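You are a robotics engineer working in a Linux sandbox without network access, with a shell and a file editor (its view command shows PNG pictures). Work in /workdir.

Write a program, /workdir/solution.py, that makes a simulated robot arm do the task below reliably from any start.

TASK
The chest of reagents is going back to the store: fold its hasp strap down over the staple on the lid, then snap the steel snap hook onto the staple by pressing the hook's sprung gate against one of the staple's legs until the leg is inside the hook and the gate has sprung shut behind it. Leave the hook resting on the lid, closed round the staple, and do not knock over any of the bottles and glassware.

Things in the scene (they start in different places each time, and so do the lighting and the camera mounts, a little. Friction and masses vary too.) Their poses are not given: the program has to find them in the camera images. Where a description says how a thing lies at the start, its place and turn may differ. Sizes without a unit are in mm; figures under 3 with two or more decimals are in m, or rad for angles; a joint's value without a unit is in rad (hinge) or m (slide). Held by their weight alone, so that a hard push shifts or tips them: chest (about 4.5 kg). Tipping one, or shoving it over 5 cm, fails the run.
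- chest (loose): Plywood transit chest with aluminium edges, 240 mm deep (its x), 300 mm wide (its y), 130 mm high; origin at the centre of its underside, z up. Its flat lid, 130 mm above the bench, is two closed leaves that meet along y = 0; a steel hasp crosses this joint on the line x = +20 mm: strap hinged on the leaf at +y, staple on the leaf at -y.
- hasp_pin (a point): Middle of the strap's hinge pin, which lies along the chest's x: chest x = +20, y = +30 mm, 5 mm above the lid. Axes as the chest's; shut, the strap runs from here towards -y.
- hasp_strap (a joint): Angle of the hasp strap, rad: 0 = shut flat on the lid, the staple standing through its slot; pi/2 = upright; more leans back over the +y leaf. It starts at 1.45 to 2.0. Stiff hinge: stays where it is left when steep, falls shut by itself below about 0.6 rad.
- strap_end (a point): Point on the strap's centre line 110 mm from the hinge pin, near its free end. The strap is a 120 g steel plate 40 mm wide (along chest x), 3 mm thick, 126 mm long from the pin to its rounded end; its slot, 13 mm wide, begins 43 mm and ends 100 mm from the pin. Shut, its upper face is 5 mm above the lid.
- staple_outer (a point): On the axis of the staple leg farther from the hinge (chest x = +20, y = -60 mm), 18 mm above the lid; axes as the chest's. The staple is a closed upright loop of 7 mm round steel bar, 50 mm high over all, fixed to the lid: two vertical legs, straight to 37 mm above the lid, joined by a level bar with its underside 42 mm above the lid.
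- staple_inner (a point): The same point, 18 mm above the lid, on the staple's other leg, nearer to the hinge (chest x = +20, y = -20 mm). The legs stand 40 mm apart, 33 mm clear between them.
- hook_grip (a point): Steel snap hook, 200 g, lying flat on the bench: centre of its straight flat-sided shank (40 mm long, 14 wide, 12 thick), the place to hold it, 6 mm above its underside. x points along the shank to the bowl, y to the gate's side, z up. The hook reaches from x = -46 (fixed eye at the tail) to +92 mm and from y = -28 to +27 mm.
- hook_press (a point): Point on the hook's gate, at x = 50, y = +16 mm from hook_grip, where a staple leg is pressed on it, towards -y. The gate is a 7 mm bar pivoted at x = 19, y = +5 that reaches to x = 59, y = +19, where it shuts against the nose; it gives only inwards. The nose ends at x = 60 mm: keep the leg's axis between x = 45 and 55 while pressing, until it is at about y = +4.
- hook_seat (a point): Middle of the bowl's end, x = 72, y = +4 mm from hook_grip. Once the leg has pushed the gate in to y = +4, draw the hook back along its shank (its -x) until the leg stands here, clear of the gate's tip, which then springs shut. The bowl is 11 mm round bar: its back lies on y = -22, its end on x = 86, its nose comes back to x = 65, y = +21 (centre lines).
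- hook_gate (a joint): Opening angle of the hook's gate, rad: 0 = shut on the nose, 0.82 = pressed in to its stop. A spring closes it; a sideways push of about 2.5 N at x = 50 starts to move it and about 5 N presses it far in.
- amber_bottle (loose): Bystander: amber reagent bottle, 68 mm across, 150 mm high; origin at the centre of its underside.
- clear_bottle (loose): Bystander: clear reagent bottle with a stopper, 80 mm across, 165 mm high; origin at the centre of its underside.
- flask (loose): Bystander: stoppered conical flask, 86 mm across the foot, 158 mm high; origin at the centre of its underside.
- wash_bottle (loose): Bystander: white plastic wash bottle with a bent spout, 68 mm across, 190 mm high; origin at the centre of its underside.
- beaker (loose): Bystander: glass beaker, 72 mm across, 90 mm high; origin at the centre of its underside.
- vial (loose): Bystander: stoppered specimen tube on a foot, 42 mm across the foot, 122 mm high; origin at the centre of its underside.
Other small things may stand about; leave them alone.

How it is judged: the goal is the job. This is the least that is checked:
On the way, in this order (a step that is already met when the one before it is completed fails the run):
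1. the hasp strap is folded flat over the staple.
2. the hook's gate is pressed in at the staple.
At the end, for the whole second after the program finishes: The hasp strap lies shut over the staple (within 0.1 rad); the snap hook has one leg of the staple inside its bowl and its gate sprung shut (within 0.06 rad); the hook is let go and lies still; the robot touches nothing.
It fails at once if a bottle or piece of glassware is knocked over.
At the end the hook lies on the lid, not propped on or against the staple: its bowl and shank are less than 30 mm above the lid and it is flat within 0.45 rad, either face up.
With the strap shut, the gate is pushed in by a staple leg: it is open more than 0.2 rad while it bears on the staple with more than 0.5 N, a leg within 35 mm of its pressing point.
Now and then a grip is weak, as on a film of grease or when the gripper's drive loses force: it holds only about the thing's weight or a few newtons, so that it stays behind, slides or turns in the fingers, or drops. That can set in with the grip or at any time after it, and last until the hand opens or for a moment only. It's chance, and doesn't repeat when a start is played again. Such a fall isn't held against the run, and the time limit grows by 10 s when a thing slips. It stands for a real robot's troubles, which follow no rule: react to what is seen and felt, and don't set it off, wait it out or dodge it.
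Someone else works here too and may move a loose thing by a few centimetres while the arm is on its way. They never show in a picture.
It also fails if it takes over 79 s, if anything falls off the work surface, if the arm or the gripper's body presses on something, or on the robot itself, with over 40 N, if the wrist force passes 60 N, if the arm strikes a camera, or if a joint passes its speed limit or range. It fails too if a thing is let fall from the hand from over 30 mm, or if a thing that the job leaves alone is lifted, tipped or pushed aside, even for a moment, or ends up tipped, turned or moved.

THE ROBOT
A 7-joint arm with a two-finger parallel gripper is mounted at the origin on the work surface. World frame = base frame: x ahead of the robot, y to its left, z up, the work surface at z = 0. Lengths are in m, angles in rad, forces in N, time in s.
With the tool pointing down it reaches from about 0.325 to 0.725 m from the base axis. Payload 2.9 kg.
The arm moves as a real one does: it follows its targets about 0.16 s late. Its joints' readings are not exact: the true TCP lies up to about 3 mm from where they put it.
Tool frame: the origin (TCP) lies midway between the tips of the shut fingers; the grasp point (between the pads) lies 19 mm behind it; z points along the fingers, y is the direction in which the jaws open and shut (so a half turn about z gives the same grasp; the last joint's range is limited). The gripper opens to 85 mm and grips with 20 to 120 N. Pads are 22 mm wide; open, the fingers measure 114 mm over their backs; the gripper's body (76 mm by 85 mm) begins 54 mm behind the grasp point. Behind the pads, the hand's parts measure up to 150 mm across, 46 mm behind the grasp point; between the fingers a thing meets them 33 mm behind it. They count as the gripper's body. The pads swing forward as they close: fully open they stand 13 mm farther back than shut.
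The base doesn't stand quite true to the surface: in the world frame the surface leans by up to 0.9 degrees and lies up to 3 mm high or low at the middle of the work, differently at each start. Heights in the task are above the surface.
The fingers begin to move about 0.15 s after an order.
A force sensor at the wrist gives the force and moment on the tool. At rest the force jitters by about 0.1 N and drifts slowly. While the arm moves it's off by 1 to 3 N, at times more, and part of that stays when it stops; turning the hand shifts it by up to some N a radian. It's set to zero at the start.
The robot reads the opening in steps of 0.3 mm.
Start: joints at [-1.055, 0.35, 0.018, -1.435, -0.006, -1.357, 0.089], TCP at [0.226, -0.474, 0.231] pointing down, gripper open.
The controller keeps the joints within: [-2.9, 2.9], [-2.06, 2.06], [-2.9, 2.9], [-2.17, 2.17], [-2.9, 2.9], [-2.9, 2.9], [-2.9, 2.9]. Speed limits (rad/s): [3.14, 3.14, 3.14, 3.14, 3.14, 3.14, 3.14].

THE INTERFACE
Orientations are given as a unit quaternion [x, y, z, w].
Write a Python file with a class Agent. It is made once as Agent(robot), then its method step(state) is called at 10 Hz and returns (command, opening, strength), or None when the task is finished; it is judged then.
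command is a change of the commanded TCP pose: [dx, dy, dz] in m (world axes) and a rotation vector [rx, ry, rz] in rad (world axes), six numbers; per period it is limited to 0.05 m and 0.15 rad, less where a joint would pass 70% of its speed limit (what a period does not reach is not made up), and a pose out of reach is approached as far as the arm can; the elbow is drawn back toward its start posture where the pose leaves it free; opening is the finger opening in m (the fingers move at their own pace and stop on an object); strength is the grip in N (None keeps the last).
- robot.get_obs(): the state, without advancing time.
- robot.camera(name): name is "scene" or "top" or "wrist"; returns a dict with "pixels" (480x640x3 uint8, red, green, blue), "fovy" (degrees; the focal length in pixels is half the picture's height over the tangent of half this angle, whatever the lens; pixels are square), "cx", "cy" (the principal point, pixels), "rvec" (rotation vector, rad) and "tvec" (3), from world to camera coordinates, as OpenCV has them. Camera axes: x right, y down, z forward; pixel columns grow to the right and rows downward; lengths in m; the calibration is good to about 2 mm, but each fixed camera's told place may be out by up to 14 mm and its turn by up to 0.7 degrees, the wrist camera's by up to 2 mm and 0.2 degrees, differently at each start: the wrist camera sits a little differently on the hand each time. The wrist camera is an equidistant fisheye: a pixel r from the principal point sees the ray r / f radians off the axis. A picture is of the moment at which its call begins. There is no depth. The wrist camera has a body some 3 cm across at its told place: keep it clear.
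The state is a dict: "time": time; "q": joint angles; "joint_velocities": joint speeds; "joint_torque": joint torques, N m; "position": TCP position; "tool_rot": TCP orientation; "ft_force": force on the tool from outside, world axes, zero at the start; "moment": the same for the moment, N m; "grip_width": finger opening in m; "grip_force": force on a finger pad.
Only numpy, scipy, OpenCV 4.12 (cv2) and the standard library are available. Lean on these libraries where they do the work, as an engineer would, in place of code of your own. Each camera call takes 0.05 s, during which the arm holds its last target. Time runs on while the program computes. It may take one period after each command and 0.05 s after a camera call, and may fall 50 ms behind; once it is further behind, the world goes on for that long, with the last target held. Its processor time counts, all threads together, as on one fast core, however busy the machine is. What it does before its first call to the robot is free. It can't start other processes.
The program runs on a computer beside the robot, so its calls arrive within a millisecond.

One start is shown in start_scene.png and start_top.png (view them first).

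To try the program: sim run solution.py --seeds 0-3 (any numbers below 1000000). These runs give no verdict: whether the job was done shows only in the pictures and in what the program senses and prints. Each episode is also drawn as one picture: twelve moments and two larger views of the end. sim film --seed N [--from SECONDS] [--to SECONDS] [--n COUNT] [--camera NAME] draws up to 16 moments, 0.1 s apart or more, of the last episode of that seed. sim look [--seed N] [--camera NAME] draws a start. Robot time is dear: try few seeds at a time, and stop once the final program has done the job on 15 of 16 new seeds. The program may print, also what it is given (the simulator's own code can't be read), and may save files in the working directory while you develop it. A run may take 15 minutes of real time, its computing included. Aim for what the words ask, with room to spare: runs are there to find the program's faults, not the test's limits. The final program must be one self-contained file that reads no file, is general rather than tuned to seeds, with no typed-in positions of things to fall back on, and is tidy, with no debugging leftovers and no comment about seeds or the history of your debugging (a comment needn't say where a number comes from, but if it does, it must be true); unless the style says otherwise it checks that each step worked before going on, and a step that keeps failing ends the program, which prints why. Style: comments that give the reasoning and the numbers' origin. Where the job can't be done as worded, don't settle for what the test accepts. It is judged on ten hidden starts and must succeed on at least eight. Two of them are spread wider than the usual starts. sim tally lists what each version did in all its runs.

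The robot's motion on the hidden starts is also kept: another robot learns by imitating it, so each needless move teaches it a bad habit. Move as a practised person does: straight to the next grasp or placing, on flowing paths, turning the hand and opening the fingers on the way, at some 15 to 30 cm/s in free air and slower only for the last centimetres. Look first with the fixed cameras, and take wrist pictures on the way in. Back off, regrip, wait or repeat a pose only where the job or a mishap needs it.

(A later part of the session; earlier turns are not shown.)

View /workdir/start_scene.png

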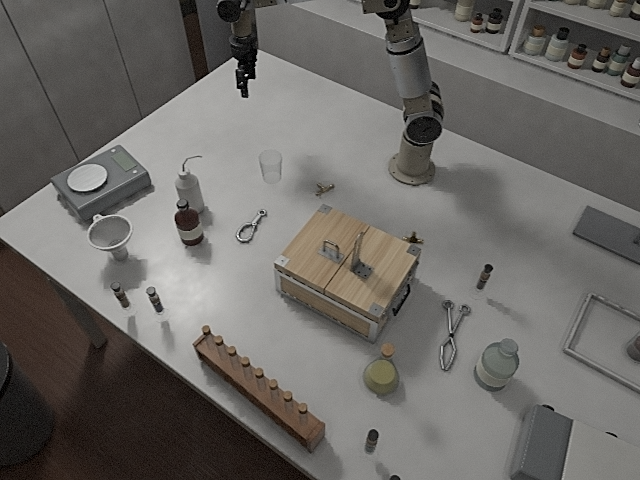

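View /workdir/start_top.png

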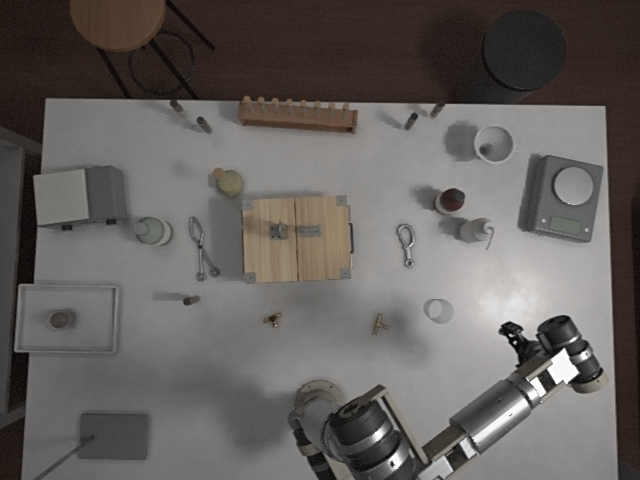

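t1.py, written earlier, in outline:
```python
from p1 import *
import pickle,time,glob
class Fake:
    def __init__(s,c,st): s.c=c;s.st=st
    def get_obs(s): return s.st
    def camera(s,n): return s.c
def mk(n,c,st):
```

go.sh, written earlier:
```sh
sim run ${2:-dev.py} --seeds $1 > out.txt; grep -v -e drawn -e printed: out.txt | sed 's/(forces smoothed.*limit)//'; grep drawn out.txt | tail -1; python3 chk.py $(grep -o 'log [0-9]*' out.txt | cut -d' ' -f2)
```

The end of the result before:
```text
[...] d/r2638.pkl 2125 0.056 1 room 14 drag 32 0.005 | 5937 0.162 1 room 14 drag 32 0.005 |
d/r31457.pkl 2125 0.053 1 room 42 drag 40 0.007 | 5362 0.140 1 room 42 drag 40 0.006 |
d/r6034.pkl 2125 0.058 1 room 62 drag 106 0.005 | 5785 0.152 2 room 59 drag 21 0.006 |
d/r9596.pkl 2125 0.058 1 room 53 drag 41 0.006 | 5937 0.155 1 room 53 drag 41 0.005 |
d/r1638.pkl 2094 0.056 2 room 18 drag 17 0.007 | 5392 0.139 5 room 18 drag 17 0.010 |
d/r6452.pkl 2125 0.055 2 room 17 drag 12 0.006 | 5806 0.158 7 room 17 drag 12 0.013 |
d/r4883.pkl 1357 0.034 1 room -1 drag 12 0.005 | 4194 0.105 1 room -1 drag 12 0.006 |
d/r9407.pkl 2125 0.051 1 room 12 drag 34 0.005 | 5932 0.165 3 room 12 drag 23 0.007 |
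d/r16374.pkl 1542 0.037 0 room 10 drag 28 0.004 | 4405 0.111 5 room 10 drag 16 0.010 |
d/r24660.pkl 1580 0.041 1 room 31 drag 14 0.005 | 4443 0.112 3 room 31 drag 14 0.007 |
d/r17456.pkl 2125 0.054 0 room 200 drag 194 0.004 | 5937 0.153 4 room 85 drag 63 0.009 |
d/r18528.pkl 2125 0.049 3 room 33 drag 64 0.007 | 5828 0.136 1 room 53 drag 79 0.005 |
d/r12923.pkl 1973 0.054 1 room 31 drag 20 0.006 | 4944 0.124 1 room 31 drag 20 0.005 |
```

```bash
cd /workdir && sh go.sh 100,201,205; sim tally | tail -1; cat > pl.py <<'E'
import sys
from t1 import *
for k in sys.argv[1:]:
  L,P=pickle.load(open(f'd/r{k}.pkl','rb'));print(k)
  for i,l in enumerate(L):
    if 'pick' in l['w'] and (l['ev'] or i%3==0):
        st=l['st'];p=l['plan'];print('%.2f'%st['time'],l['w'][-18:],st['position']*1e3,np.degrees(angles(hand_pose(st)))[:2],'F',st['ft_force'],'H',sh(l['hook']),p and (sh(p[0]),round(p[2]*1e3),p[3] is not None and (p[3][:2]*1e3).round().tolist()),'%.2f'%l['cpu'])
E
python3 pl.py $(grep -o 'log [0-9]*' out.txt | cut -d' ' -f2)
```

```text
seed 100: ran (17.41 s, 0.06 s of it while the program computed)
  peaks : {'wrist_N': 5.65, 'joint_speed': 0.58}
    Done: the strap is shut and the hook lies closed round the staple.
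    log 16374 cpu max 0.10 grasp [-5.0, 0.3, -0.25, 11.02] side 1 leg [71.  3.] z 7
seed 201: ran (21.89 s, 0.74 s of it while the program computed)
  peaks : {'wrist_N': 4.1, 'joint_speed': 0.5}
    7.2 s: no room to grip the hook where it lies; pulling it clear.
    Done: the strap is shut and the hook lies closed round the staple.
    log 4883 cpu max 0.16 grasp [0.0, -0.1, 0.12, 14.61] side 1 leg [72.  3.] z 8
seed 205: stopped at 11.93 s: the force at the wrist passed 60 N (11.93 s, 0.38 s of it while the program computed)
  peaks : {'wrist_N': 61.15, 'joint_speed': 0.71}; upsets: ['chest was moved 21 mm at 4.0 s']
    8.1 s: no room to grip the hook where it lies; pulling it clear.
    11.9 s, fitting the hook: the hand met something with 69 N.
3 run
seed 205 drawn, picture: /workdir/pics/film_72_205.png
16374 {'fold_': 4, 'pick_': 2, 'bring': 5, 'snap_': 6, 'let_g': 2, 'withd': 1, '': 1}
4883 kind 0 at [138.8  76.3] moved [-6.  1.] kind 0 at [ -35.6 -182.2] moved [-1.  0.] kind 0 at [ 160.5 -110.4] moved [-7. -6.] kind 1 at [ 165.1 -112.2] moved [-1. -1.] kind 3 at [ 133.6 -110.3] moved [-11. -10.] kind 0 at [  89.9 -125. ] moved [-9. -8.] kind 1 at [  82.5 -116.6] moved [-12.  -9.] kind 0 at [ 23.9 138.9] moved [ 17. -16.] kind 1 at [ 30.4 141.7] moved [17. -8.] {'fold_': 4, 'pick_': 3, 'bring': 3, 'snap_': 4, 'let_g': 2, 'withd': 1, '': 1}
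The program as it stands hasn't run.
16374
4.86 .reach_for_hook.go [449.6 -91.5 188.9] [-38.9   0.7] F [-0.   0.3 -0. ] H [ 475.  -275.4    6. ] [24.  0.  0.] ('[-3.   0.   0.5] [  5.7 -14.3  -0. ]', 16, False) 0.02
5.11 .reach_for_hook.go [452.4 -88.6 207.5] [-38.1   0.4] F [-0.2  0.5 -0.2] H [ 481.9 -258.7    5.7] [25.4 -0.   0. ] ('[-3.  -5.   0.5] [ 17.2 -14.3   0. ]', 11, False) 0.10
5.36 .reach_for_hook.go [ 453.1 -102.2  218.4] [-32.7  -0.5] F [-1.1  1.2  0.3] H [ 484.  -258.9    5.5] [25.  0. -0.] ('[ -3.  -10.    0.5] [ 17.2 -14.3   0. ]', 12, False) 0.06
5.51 .reach_for_hook.go [ 455.  -119.5  220.2] [-26.   -1.8] F [-0.4  0.7  0.2] H [ 484.  -258.9    5.5] [25.  0. -0.] ('[ -3.  -10.    0.5] [ 17.2 -14.3   0. ]', 12, False) 0.00
5.61 .reach_for_hook.go [ 457.6 -131.4  221. ] [-20.   -2.9] F [0.2 0.5 0.8] H [ 484.5 -258.6    5.6] [24.3 -0.  -0. ] ('[ -3.  -10.    0.5] [ 17.2 -14.3   0. ]', 11, False) 0.09
5.86 .reach_for_hook.go [ 462.9 -163.6  225.2] [-5.9 -5.8] F [0.5 0.2 0.5] H [ 485.1 -258.6    6.1] [24.9 -0.  -0. ] ('[ -3.  -10.    0.5] [ 17.2 -14.3   0. ]', 10, False) 0.09
6.11 .reach_for_hook.go [ 469.3 -192.7  226.6] [ 8.5 -8.3] F [ 0.3 -0.6  0.8] H [ 484.6 -259.9    5.3] [24.9 -0.   0. ] ('[ -3.  -10.    0.5] [ 17.2 -14.3   0. ]', 11, False) 0.10
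6.26 .reach_for_hook.go [ 471.1 -216.7  227.3] [15.7 -9.7] F [ 0.  -0.1  0.1] H [ 484.6 -259.9    5.3] [24.9 -0.   0. ] ('[ -3.  -10.    0.5] [ 17.2 -14.3   0. ]', 11, False) 0.00
6.36 ook.reach_for_hook [ 474.5 -229.   227.8] [ 21.9 -10.8] F [0.8 0.4 0.6] H [ 485.2 -259.7    5.3] [25.3  0.  -0. ] ('[ -3.  -10.    0.5] [ 17.2 -14.3   0. ]', 10, False) 0.07
6.61 ook.reach_for_hook [ 482.4 -255.3  226.9] [ 35.7 -13. ] F [0.3 0.2 0.9] H [ 485.1 -260.     4.6] [25.4  0.   0. ] ('[-3.  -5.   0.5] [ 17.2 -14.3   0. ]', 11, False) 0.07
6.86 ook.reach_for_hook [ 483.5 -276.5  207.4] [ 41.7 -14. ] F [ 0.6 -0.   1.7] H [ 485.5 -258.9    3.7] [25.1 -0.  -0. ] ('[-3.  -5.   0.5] [ 17.2 -14.3   0. ]', 10, False) 0.06
7.01 ook.reach_for_hook [ 485.8 -275.   184.1] [ 42.6 -14.3] F [0.3 0.8 1.3] H [ 485.5 -258.9    3.7] [25.1 -0.  -0. ] ('[-3.  -5.   0.5] [ 17.2 -14.3   0. ]', 10, False) 0.00
7.11 ook.reach_for_hook [ 486.8 -273.5  164.6] [ 42.9 -14.4] F [ 0.3  0.2 -0.1] H [ 484.6 -259.6    3.1] [25.1  0.   0. ] ('[-3.  -5.   0.5] [ 17.2 -14.3   0. ]', 11, False) 0.07
7.36 .reach_for_hook.go [ 488.  -270.8  119.7] [ 43.1 -14.5] F [-0.2  0.4 -0.1] H [ 484.2 -260.1    2.5] [25.  0. -0.] ('[-3.  -5.   0.5] [ 17.2 -14.3   0. ]', 11, False) 0.03
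7.61 .reach_for_hook.go [ 487.3 -270.1   74.8] [ 43.  -14.5] F [ 0.4 -0.2 -0.2] H [ 484.1 -260.6    1.7] [25. -0.  0.] ('[-3.  -5.   0.5] [ 17.2 -14.3   0. ]', 11, False) 0.02
7.76 r_hook.arrive.wait [ 486.5 -270.    51. ] [ 42.9 -14.5] F [ 0.3 -0.3  0.1] H [ 484.1 -260.6    1.7] [25. -0.  0.] ('[-3.  -5.   0.5] [ 17.2 -14.3   0. ]', 11, False) 0.00
7.86 r_hook.arrive.wait [ 486.  -269.8   36.9] [ 42.7 -14.5] F [ 0.4 -0.2 -0.2] H [ 483.9 -261.1    1.4] [25.2 -0.   0. ] ('[-3.  -5.   0.5] [ 17.2 -14.3   0. ]', 11, False) 0.02
8.11 r_hook.arrive.wait [ 484.1 -267.4   12.5] [ 42.5 -14.4] F [-0.2  0.2 -0.3] H [ 483.7 -261.2    1.7] [25.1  0.  -0. ] ('[-3.  -5.   0.5] [ 17.2 -14.3   0. ]', 11, False) 0.03
8.46 n_staple.pick_hook [ 483.6 -266.3    3. ] [ 42.5 -14.3] F [ 0.3  0.3 -0.1] H [ 483.7 -261.2    1.7] [25.1  0.  -0. ] ('[-3.  -5.   0.5] [ 17.2 -14.3   0. ]', 11, False) 0.00
8.76 n_staple.pick_hook [ 483.3 -266.1    2.4] [ 42.3 -14.3] F [ 0.   0.3 -0.2] H [ 483.7 -261.2    1.7] [25.1  0.  -0. ] ('[-3.  -5.   0.5] [ 17.2 -14.3   0. ]', 11, False) 0.00
9.06 n_staple.pick_hook [ 483.4 -266.4    2.4] [ 42.  -14.3] F [0.1 0.4 0.4] H [ 483.7 -261.2    1.7] [25.1  0.  -0. ] ('[-3.  -5.   0.5] [ 17.2 -14.3   0. ]', 11, False) 0.00
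4883
4.05 .reach_for_hook.go [ 584.1 -166.   188.5] [ 0.7 -0.3] F [-0.3 -0.2  0.6] H [ 512. -302.    6.] [0. 0. 0.] ('[62.   0.   0.9] [ 68.8 -17.2   0. ]', 19, [-0.0, -70.0]) 0.02
4.30 .reach_for_hook.go [ 587.6 -157.2  203.1] [ 1.8 -0.2] F [-0.6  0.1  0.8] H [ 512. -302.    6.] [0. 0. 0.] ('[62.   0.   0.9] [ 68.8 -17.2   0. ]', 19, [-0.0, -70.0]) 0.05
4.55 .reach_for_hook.go [ 586.5 -169.4  218.5] [ 6.6 -1.6] F [-0.7 -0.4  0.9] H [ 516.  -313.2    1. ] [ 2.3 -0.  -0. ] ('[62.   0.   0.9] [ 51.6 -17.2  -0. ]', 18, [-0.0, -70.0]) 0.15
4.77 .reach_for_hook.go [ 584.  -191.5  222.8] [13.5 -3.5] F [-0.1  0.1  0.7] H [ 515.6 -315.    -1.2] [1.4 0.  0. ] ('[62.   0.   0.9] [ 51.6 -17.2  -0. ]', 16, [-65.0, -27.0]) 0.14
4.97 .reach_for_hook.go [ 584.7 -203.6  223.7] [21.8 -5.7] F [0.3 1.  0.9] H [ 515.4 -315.3   -3.3] [ 0.9  0.  -0. ] ('[62.   0.   0.9] [ 51.6 -17.2  -0. ]', 16, [-65.0, -27.0]) 0.03
5.22 ook.reach_for_hook [ 582.5 -241.7  227.1] [ 34.9 -10.1] F [0.9 1.2 1.4] H [ 515.4 -315.3   -3.3] [ 0.9  0.  -0. ] ('[62.   0.   0.9] [ 51.6 -17.2  -0. ]', 16, [-65.0, -27.0]) 0.02
5.47 ook.reach_for_hook [ 575.7 -297.4  225.6] [ 46.2 -14.5] F [1.  0.1 1.1] H [ 516.8 -315.    -3.3] [ 1.8  0.  -0.1] ('[62.   0.   0.9] [ 51.6 -17.2  -0. ]', 16, [-65.0, -27.0]) 0.13
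5.62 ook.reach_for_hook [ 571.8 -317.5  215.3] [ 50.1 -15.6] F [-0.5 -1.9  2.5] H [ 516.8 -315.    -3.3] [ 1.8  0.  -0.1] ('[62.   0.   0.9] [ 51.6 -17.2  -0. ]', 16, [-65.0, -27.0]) 0.00
5.72 ook.reach_for_hook [ 575.  -320.   202.9] [ 51.3 -16.4] F [-0.1  0.3  2.5] H [ 517.3 -315.2   -2.7] [ 1.9 -0.  -0. ] ('[62.   0.   0.9] [ 51.6 -17.2  -0. ]', 16, [-65.0, -27.0]) 0.14
6.02 ook.reach_for_hook [ 579.1 -314.1  156. ] [ 52.5 -17.1] F [-0.9 -0.2  0.9] H [ 516.9 -315.2   -2.3] [ 1.6  0.  -0. ] ('[62.   0.   0.9] [ 51.6 -17.2  -0. ]', 16, [-65.0, -27.0]) 0.14
6.22 ook.reach_for_hook [ 579.5 -313.8  127.7] [ 52.7 -17.1] F [-0.6 -0.2  2.3] H [ 516.9 -315.4   -2.7] [ 1.6 -0.  -0. ] ('[62.   0.   0.9] [ 51.6 -17.2  -0. ]', 15, [-49.0, -49.0]) 0.16
6.43 .reach_for_hook.go [ 579.2 -313.9   98.8] [ 52.7 -17.2] F [ 0.1 -0.3  2.2] H [ 516.6 -315.2   -2.4] [ 1.3 -0.  -0. ] ('[62.   0.   0.9] [ 51.6 -17.2  -0. ]', 15, [-49.0, -49.0]) 0.03
6.58 .reach_for_hook.go [ 579.  -313.8   74.6] [ 52.7 -17.2] F [ 0.1 -0.   1.4] H [ 516.6 -315.2   -2.4] [ 1.3 -0.  -0. ] ('[62.   0.   0.9] [ 51.6 -17.2  -0. ]', 15, [-49.0, -49.0]) 0.00
6.68 .reach_for_hook.go [ 578.9 -313.8   55.1] [ 52.7 -17.2] F [-0.2  0.2  0.8] H [ 516.6 -315.2   -2.4] [ 1.3 -0.  -0. ] ('[62.   0.   0.9] [ 51.6 -17.2  -0. ]', 15, [-49.0, -49.0]) 0.02
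6.93 r_hook.arrive.wait [ 578.7 -313.8   21.1] [ 52.6 -17.2] F [-0.2 -0.3  0.3] H [ 516.6 -315.2   -2.4] [ 1.3 -0.  -0. ] ('[62.   0.   0.9] [ 51.6 -17.2  -0. ]', 15, [-49.0, -49.0]) 0.01
7.18 pull_hook_clear.go [ 578.5 -313.8    3.9] [ 52.5 -17.2] F [-0.1  0.   0.8] H [ 516.6 -315.2   -2.4] [ 1.3 -0.  -0. ] ('[62.   0.   0.9] [ 51.6 -17.2  -0. ]', 15, [-49.0, -49.0]) 0.01
7.33 pull_hook_clear.go [ 578.5 -313.8    0. ] [ 52.5 -17.2] F [-0.  -0.1  0.6] H [ 516.6 -315.2   -2.4] [ 1.3 -0.  -0. ] ('[62.   0.   0.9] [ 51.6 -17.2  -0. ]', 15, [-49.0, -49.0]) 0.00
7.63 pull_hook_clear.go [ 573.9 -317.8   -1.8] [ 52.7 -17.2] F [0.2 0.2 0.5] H [ 516.6 -315.2   -2.4] [ 1.3 -0.  -0. ] ('[62.   0.   0.9] [ 51.6 -17.2  -0. ]', 15, [-49.0, -49.0]) 0.00
7.93 pull_hook_clear.go [ 558.4 -333.    -4.2] [ 52.4 -17.2] F [0.2 0.5 1.5] H [ 516.6 -315.2   -2.4] [ 1.3 -0.  -0. ] ('[62.   0.   0.9] [ 51.6 -17.2  -0. ]', 15, [-49.0, -49.0]) 0.00
8.23 _clear.arrive.wait [ 543.4 -348.4   -2.7] [ 52.4 -17.2] F [0.2 0.  1.1] H [ 516.6 -315.2   -2.4] [ 1.3 -0.  -0. ] ('[62.   0.   0.9] [ 51.6 -17.2  -0. ]', 15, [-49.0, -49.0]) 0.00
8.53 k_clear.rise_to.go [ 530.9 -361.1   -0.2] [ 52.4 -17.2] F [-0.2 -0.   0.7] H [ 476.8 -330.    -2.4] [-32.5   0.    0. ] None 0.00
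8.83 k_clear.rise_to.go [ 527.2 -362.    42.5] [ 52.5 -17.2] F [-0.2 -0.6  0.6] H [ 476.8 -330.    -2.4] [-32.5   0.    0. ] None 0.00
9.13 .reach_for_hook.go [ 526.5 -364.5  123.7] [ 52.3 -17. ] F [-0.4 -0.   0.9] H [ 476.8 -330.    -2.4] [-32.5   0.    0. ] ('[-3.  -5.   0.5] [-5.7 14.3 -0. ]', 14, False) 0.00
9.23 .reach_for_hook.go [ 526.8 -364.4  151.6] [ 52.3 -17.1] F [-0.3  0.2  1.2] H [ 513.5 -322.    -4.4] [-59.3   0.   -0. ] ('[-3.  -5.  -0.5] [0.  7.2 0. ]', 13, False) 0.16
9.45 .reach_for_hook.go [ 526.2 -364.2  191.1] [ 51.6 -17. ] F [ 0.1 -0.3 -0.3] H [ 513.6 -321.4   -2.6] [-59.7   0.   -0. ] ('[-3.   0.  -0.5] [-11.5   7.2   0. ]', 15, False) 0.15
9.66 .reach_for_hook.go [ 525.4 -363.3  214.7] [ 48.  -16.2] F [-0.4  0.4  0.1] H [ 513.7 -321.9   -2.9] [-59.4   0.   -0. ] ('[-3.   0.  -0.5] [-5.7  7.2  0. ]', 14, False) 0.15
9.87 .reach_for_hook.go [ 523.6 -360.6  222.4] [ 40.9 -14.4] F [ 0.5 -0.4  1. ] H [ 513.9 -321.8   -3. ] [-59.5  -0.   -0. ] ('[-3.   0.  -0.5] [-5.7  7.2  0. ]', 15, False) 0.03
10.12 .reach_for_hook.go [ 523.2 -353.8  223.4] [ 27.8 -11.8] F [-0.  -0.3  0.4] H [ 514.2 -322.2   -3.5] [-59.6   0.   -0. ] ('[-3.   0.  -0.5] [0.  7.2 0. ]', 14, False) 0.13
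10.32 .reach_for_hook.go [ 525.7 -345.3  224. ] [ 19.1 -10.1] F [-0.1  0.3  1.3] H [ 513.9 -322.3   -3.8] [-59.5  -0.    0. ] ('[-3.   0.  -0.5] [0.  7.2 0. ]', 14, False) 0.03
10.57 .reach_for_hook.go [ 521.3 -344.2  225.1] [ 5.1 -7.3] F [ 0.1 -0.   0.3] H [ 514.  -322.2   -2.5] [-59.3   0.    0. ] ('[-3.   0.  -0.5] [-5.7  7.2  0. ]', 15, False) 0.13
10.87 .reach_for_hook.go [ 519.4 -335.7  227.2] [-9.2 -4.3] F [-0.6 -0.1  1.3] H [ 513.6 -322.5   -2.8] [-59.3   0.   -0. ] ('[-3.   0.  -0.5] [-5.7  7.2  0. ]', 15, False) 0.03
11.02 .reach_for_hook.go [ 519.5 -331.1  227.4] [-16.8  -2.6] F [-0.5  0.4  1.4] H [ 513.6 -322.5   -2.8] [-59.3   0.   -0. ] ('[-3.   0.  -0.5] [-5.7  7.2  0. ]', 15, False) 0.00
11.12 .reach_for_hook.go [ 518.5 -329.5  227.7] [-22.8  -1.4] F [-0.3 -0.5  0.5] H [ 513.3 -322.5   -2.7] [-59.2  -0.   -0. ] ('[-3.   0.  -0.5] [-5.7  7.2  0. ]', 14, False) 0.12
11.32 .reach_for_hook.go [ 516.7 -327.7  228.3] [-31.7   0.4] F [-0.3 -0.2  1. ] H [ 513.6 -322.7   -2.3] [-59.2  -0.   -0. ] ('[-3.   0.  -0.5] [-5.7  7.2  0. ]', 14, False) 0.04
11.47 .reach_for_hook.go [ 515.8 -325.3  228.6] [-39.1   1.9] F [0.2 0.6 1.4] H [ 513.6 -322.7   -2.3] [-59.2  -0.   -0. ] ('[-3.   0.  -0.5] [-5.7  7.2  0. ]', 14, False) 0.00
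11.57 ook.reach_for_hook [ 516.  -323.7  228.7] [-45.2   2.9] F [ 0.3 -0.9  0.7] H [ 513.2 -322.7   -2.7] [-59.3  -0.    0. ] ('[-3.   0.  -0.5] [-5.7  7.2  0. ]', 14, False) 0.14
11.78 ook.reach_for_hook [ 515.8 -319.   228.9] [-54.2   4.7] F [0.5 0.1 1.3] H [ 512.8 -322.8   -2.8] [-59.1   0.    0. ] ('[-3.   0.  -0.5] [-5.7  7.2  0. ]', 14, False) 0.04
11.93 ook.reach_for_hook [ 515.2 -317.1  226.5] [-60.2   5.9] F [-0.4 -0.2  1.2] H [ 512.8 -322.8   -2.8] [-59.1   0.    0. ] ('[-3.   0.  -0.5] [-5.7  7.2  0. ]', 14, False) 0.00
12.03 ook.reach_for_hook [ 516.  -316.8  219.9] [-63.1   6.3] F [0.3 0.4 1.5] H [ 512.5 -322.7   -2.7] [-58.9   0.   -0. ] ('[-3.   0.  -0.5] [-5.7  7.2  0. ]', 14, False) 0.13
12.28 ook.reach_for_hook [ 514.  -318.7  179. ] [-65.3   6.9] F [ 0.6 -0.   1.3] H [ 512.6 -322.8   -3.5] [-59.3   0.   -0. ] ('[-3.   0.  -0.5] [-5.7  7.2  0. ]', 14, False) 0.13
12.53 ook.reach_for_hook [ 513.8 -319.1  134.4] [-65.6   6.9] F [-0.5  0.2 -0. ] H [ 512.7 -323.1   -3.2] [-59.4  -0.    0. ] ('[-3.   0.  -0.5] [-5.7  7.2  0. ]', 15, False) 0.15
12.74 .reach_for_hook.go [ 514.  -318.9  104.8] [-65.5   7. ] F [ 0.2 -0.4  1.8] H [ 512.6 -323.4   -2.8] [-59.4   0.1  -0. ] ('[-3.   0.  -0.5] [-5.7  7.2  0. ]', 15, False) 0.03
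12.99 .reach_for_hook.go [ 513.2 -319.4   60.7] [-65.6   7.1] F [0.8 0.  0.9] H [ 512.4 -323.7   -3.2] [-59.4  -0.    0. ] ('[-3.   0.  -0.5] [-5.7  7.2  0. ]', 15, False) 0.02
13.14 r_hook.arrive.wait [ 512.7 -319.9   37.1] [-65.6   7.1] F [ 0.2 -0.   1.3] H [ 512.4 -323.7   -3.2] [-59.4  -0.    0. ] ('[-3.   0.  -0.5] [-5.7  7.2  0. ]', 15, False) 0.00
13.24 r_hook.arrive.wait [ 512.1 -320.3   23.6] [-65.6   7.2] F [ 0.2  0.1 -0. ] H [ 512.3 -323.9   -3.5] [-59.4   0.   -0. ] ('[-3.   0.  -0.5] [-5.7  7.2  0. ]', 15, False) 0.02
13.49 r_hook.arrive.wait [ 511.1 -320.8    3.5] [-65.4   7.2] F [0.2 0.1 0.7] H [ 511.8 -323.8   -3.8] [-59.    0.1   0. ] ('[-3.   0.  -0.5] [-5.7  7.2  0. ]', 15, False) 0.02
13.84 n_staple.pick_hook [ 510.8 -321.    -3.3] [-65.4   7.2] F [-0.1  0.2  1.1] H [ 511.8 -323.8   -3.8] [-59.    0.1   0. ] ('[-3.   0.  -0.5] [-5.7  7.2  0. ]', 15, False) 0.00
14.14 n_staple.pick_hook [ 510.2 -320.7   -5. ] [-65.5   7.3] F [-0.3 -0.   0.9] H [ 511.8 -323.8   -3.8] [-59.    0.1   0. ] ('[-3.   0.  -0.5] [-5.7  7.2  0. ]', 15, False) 0.00
```

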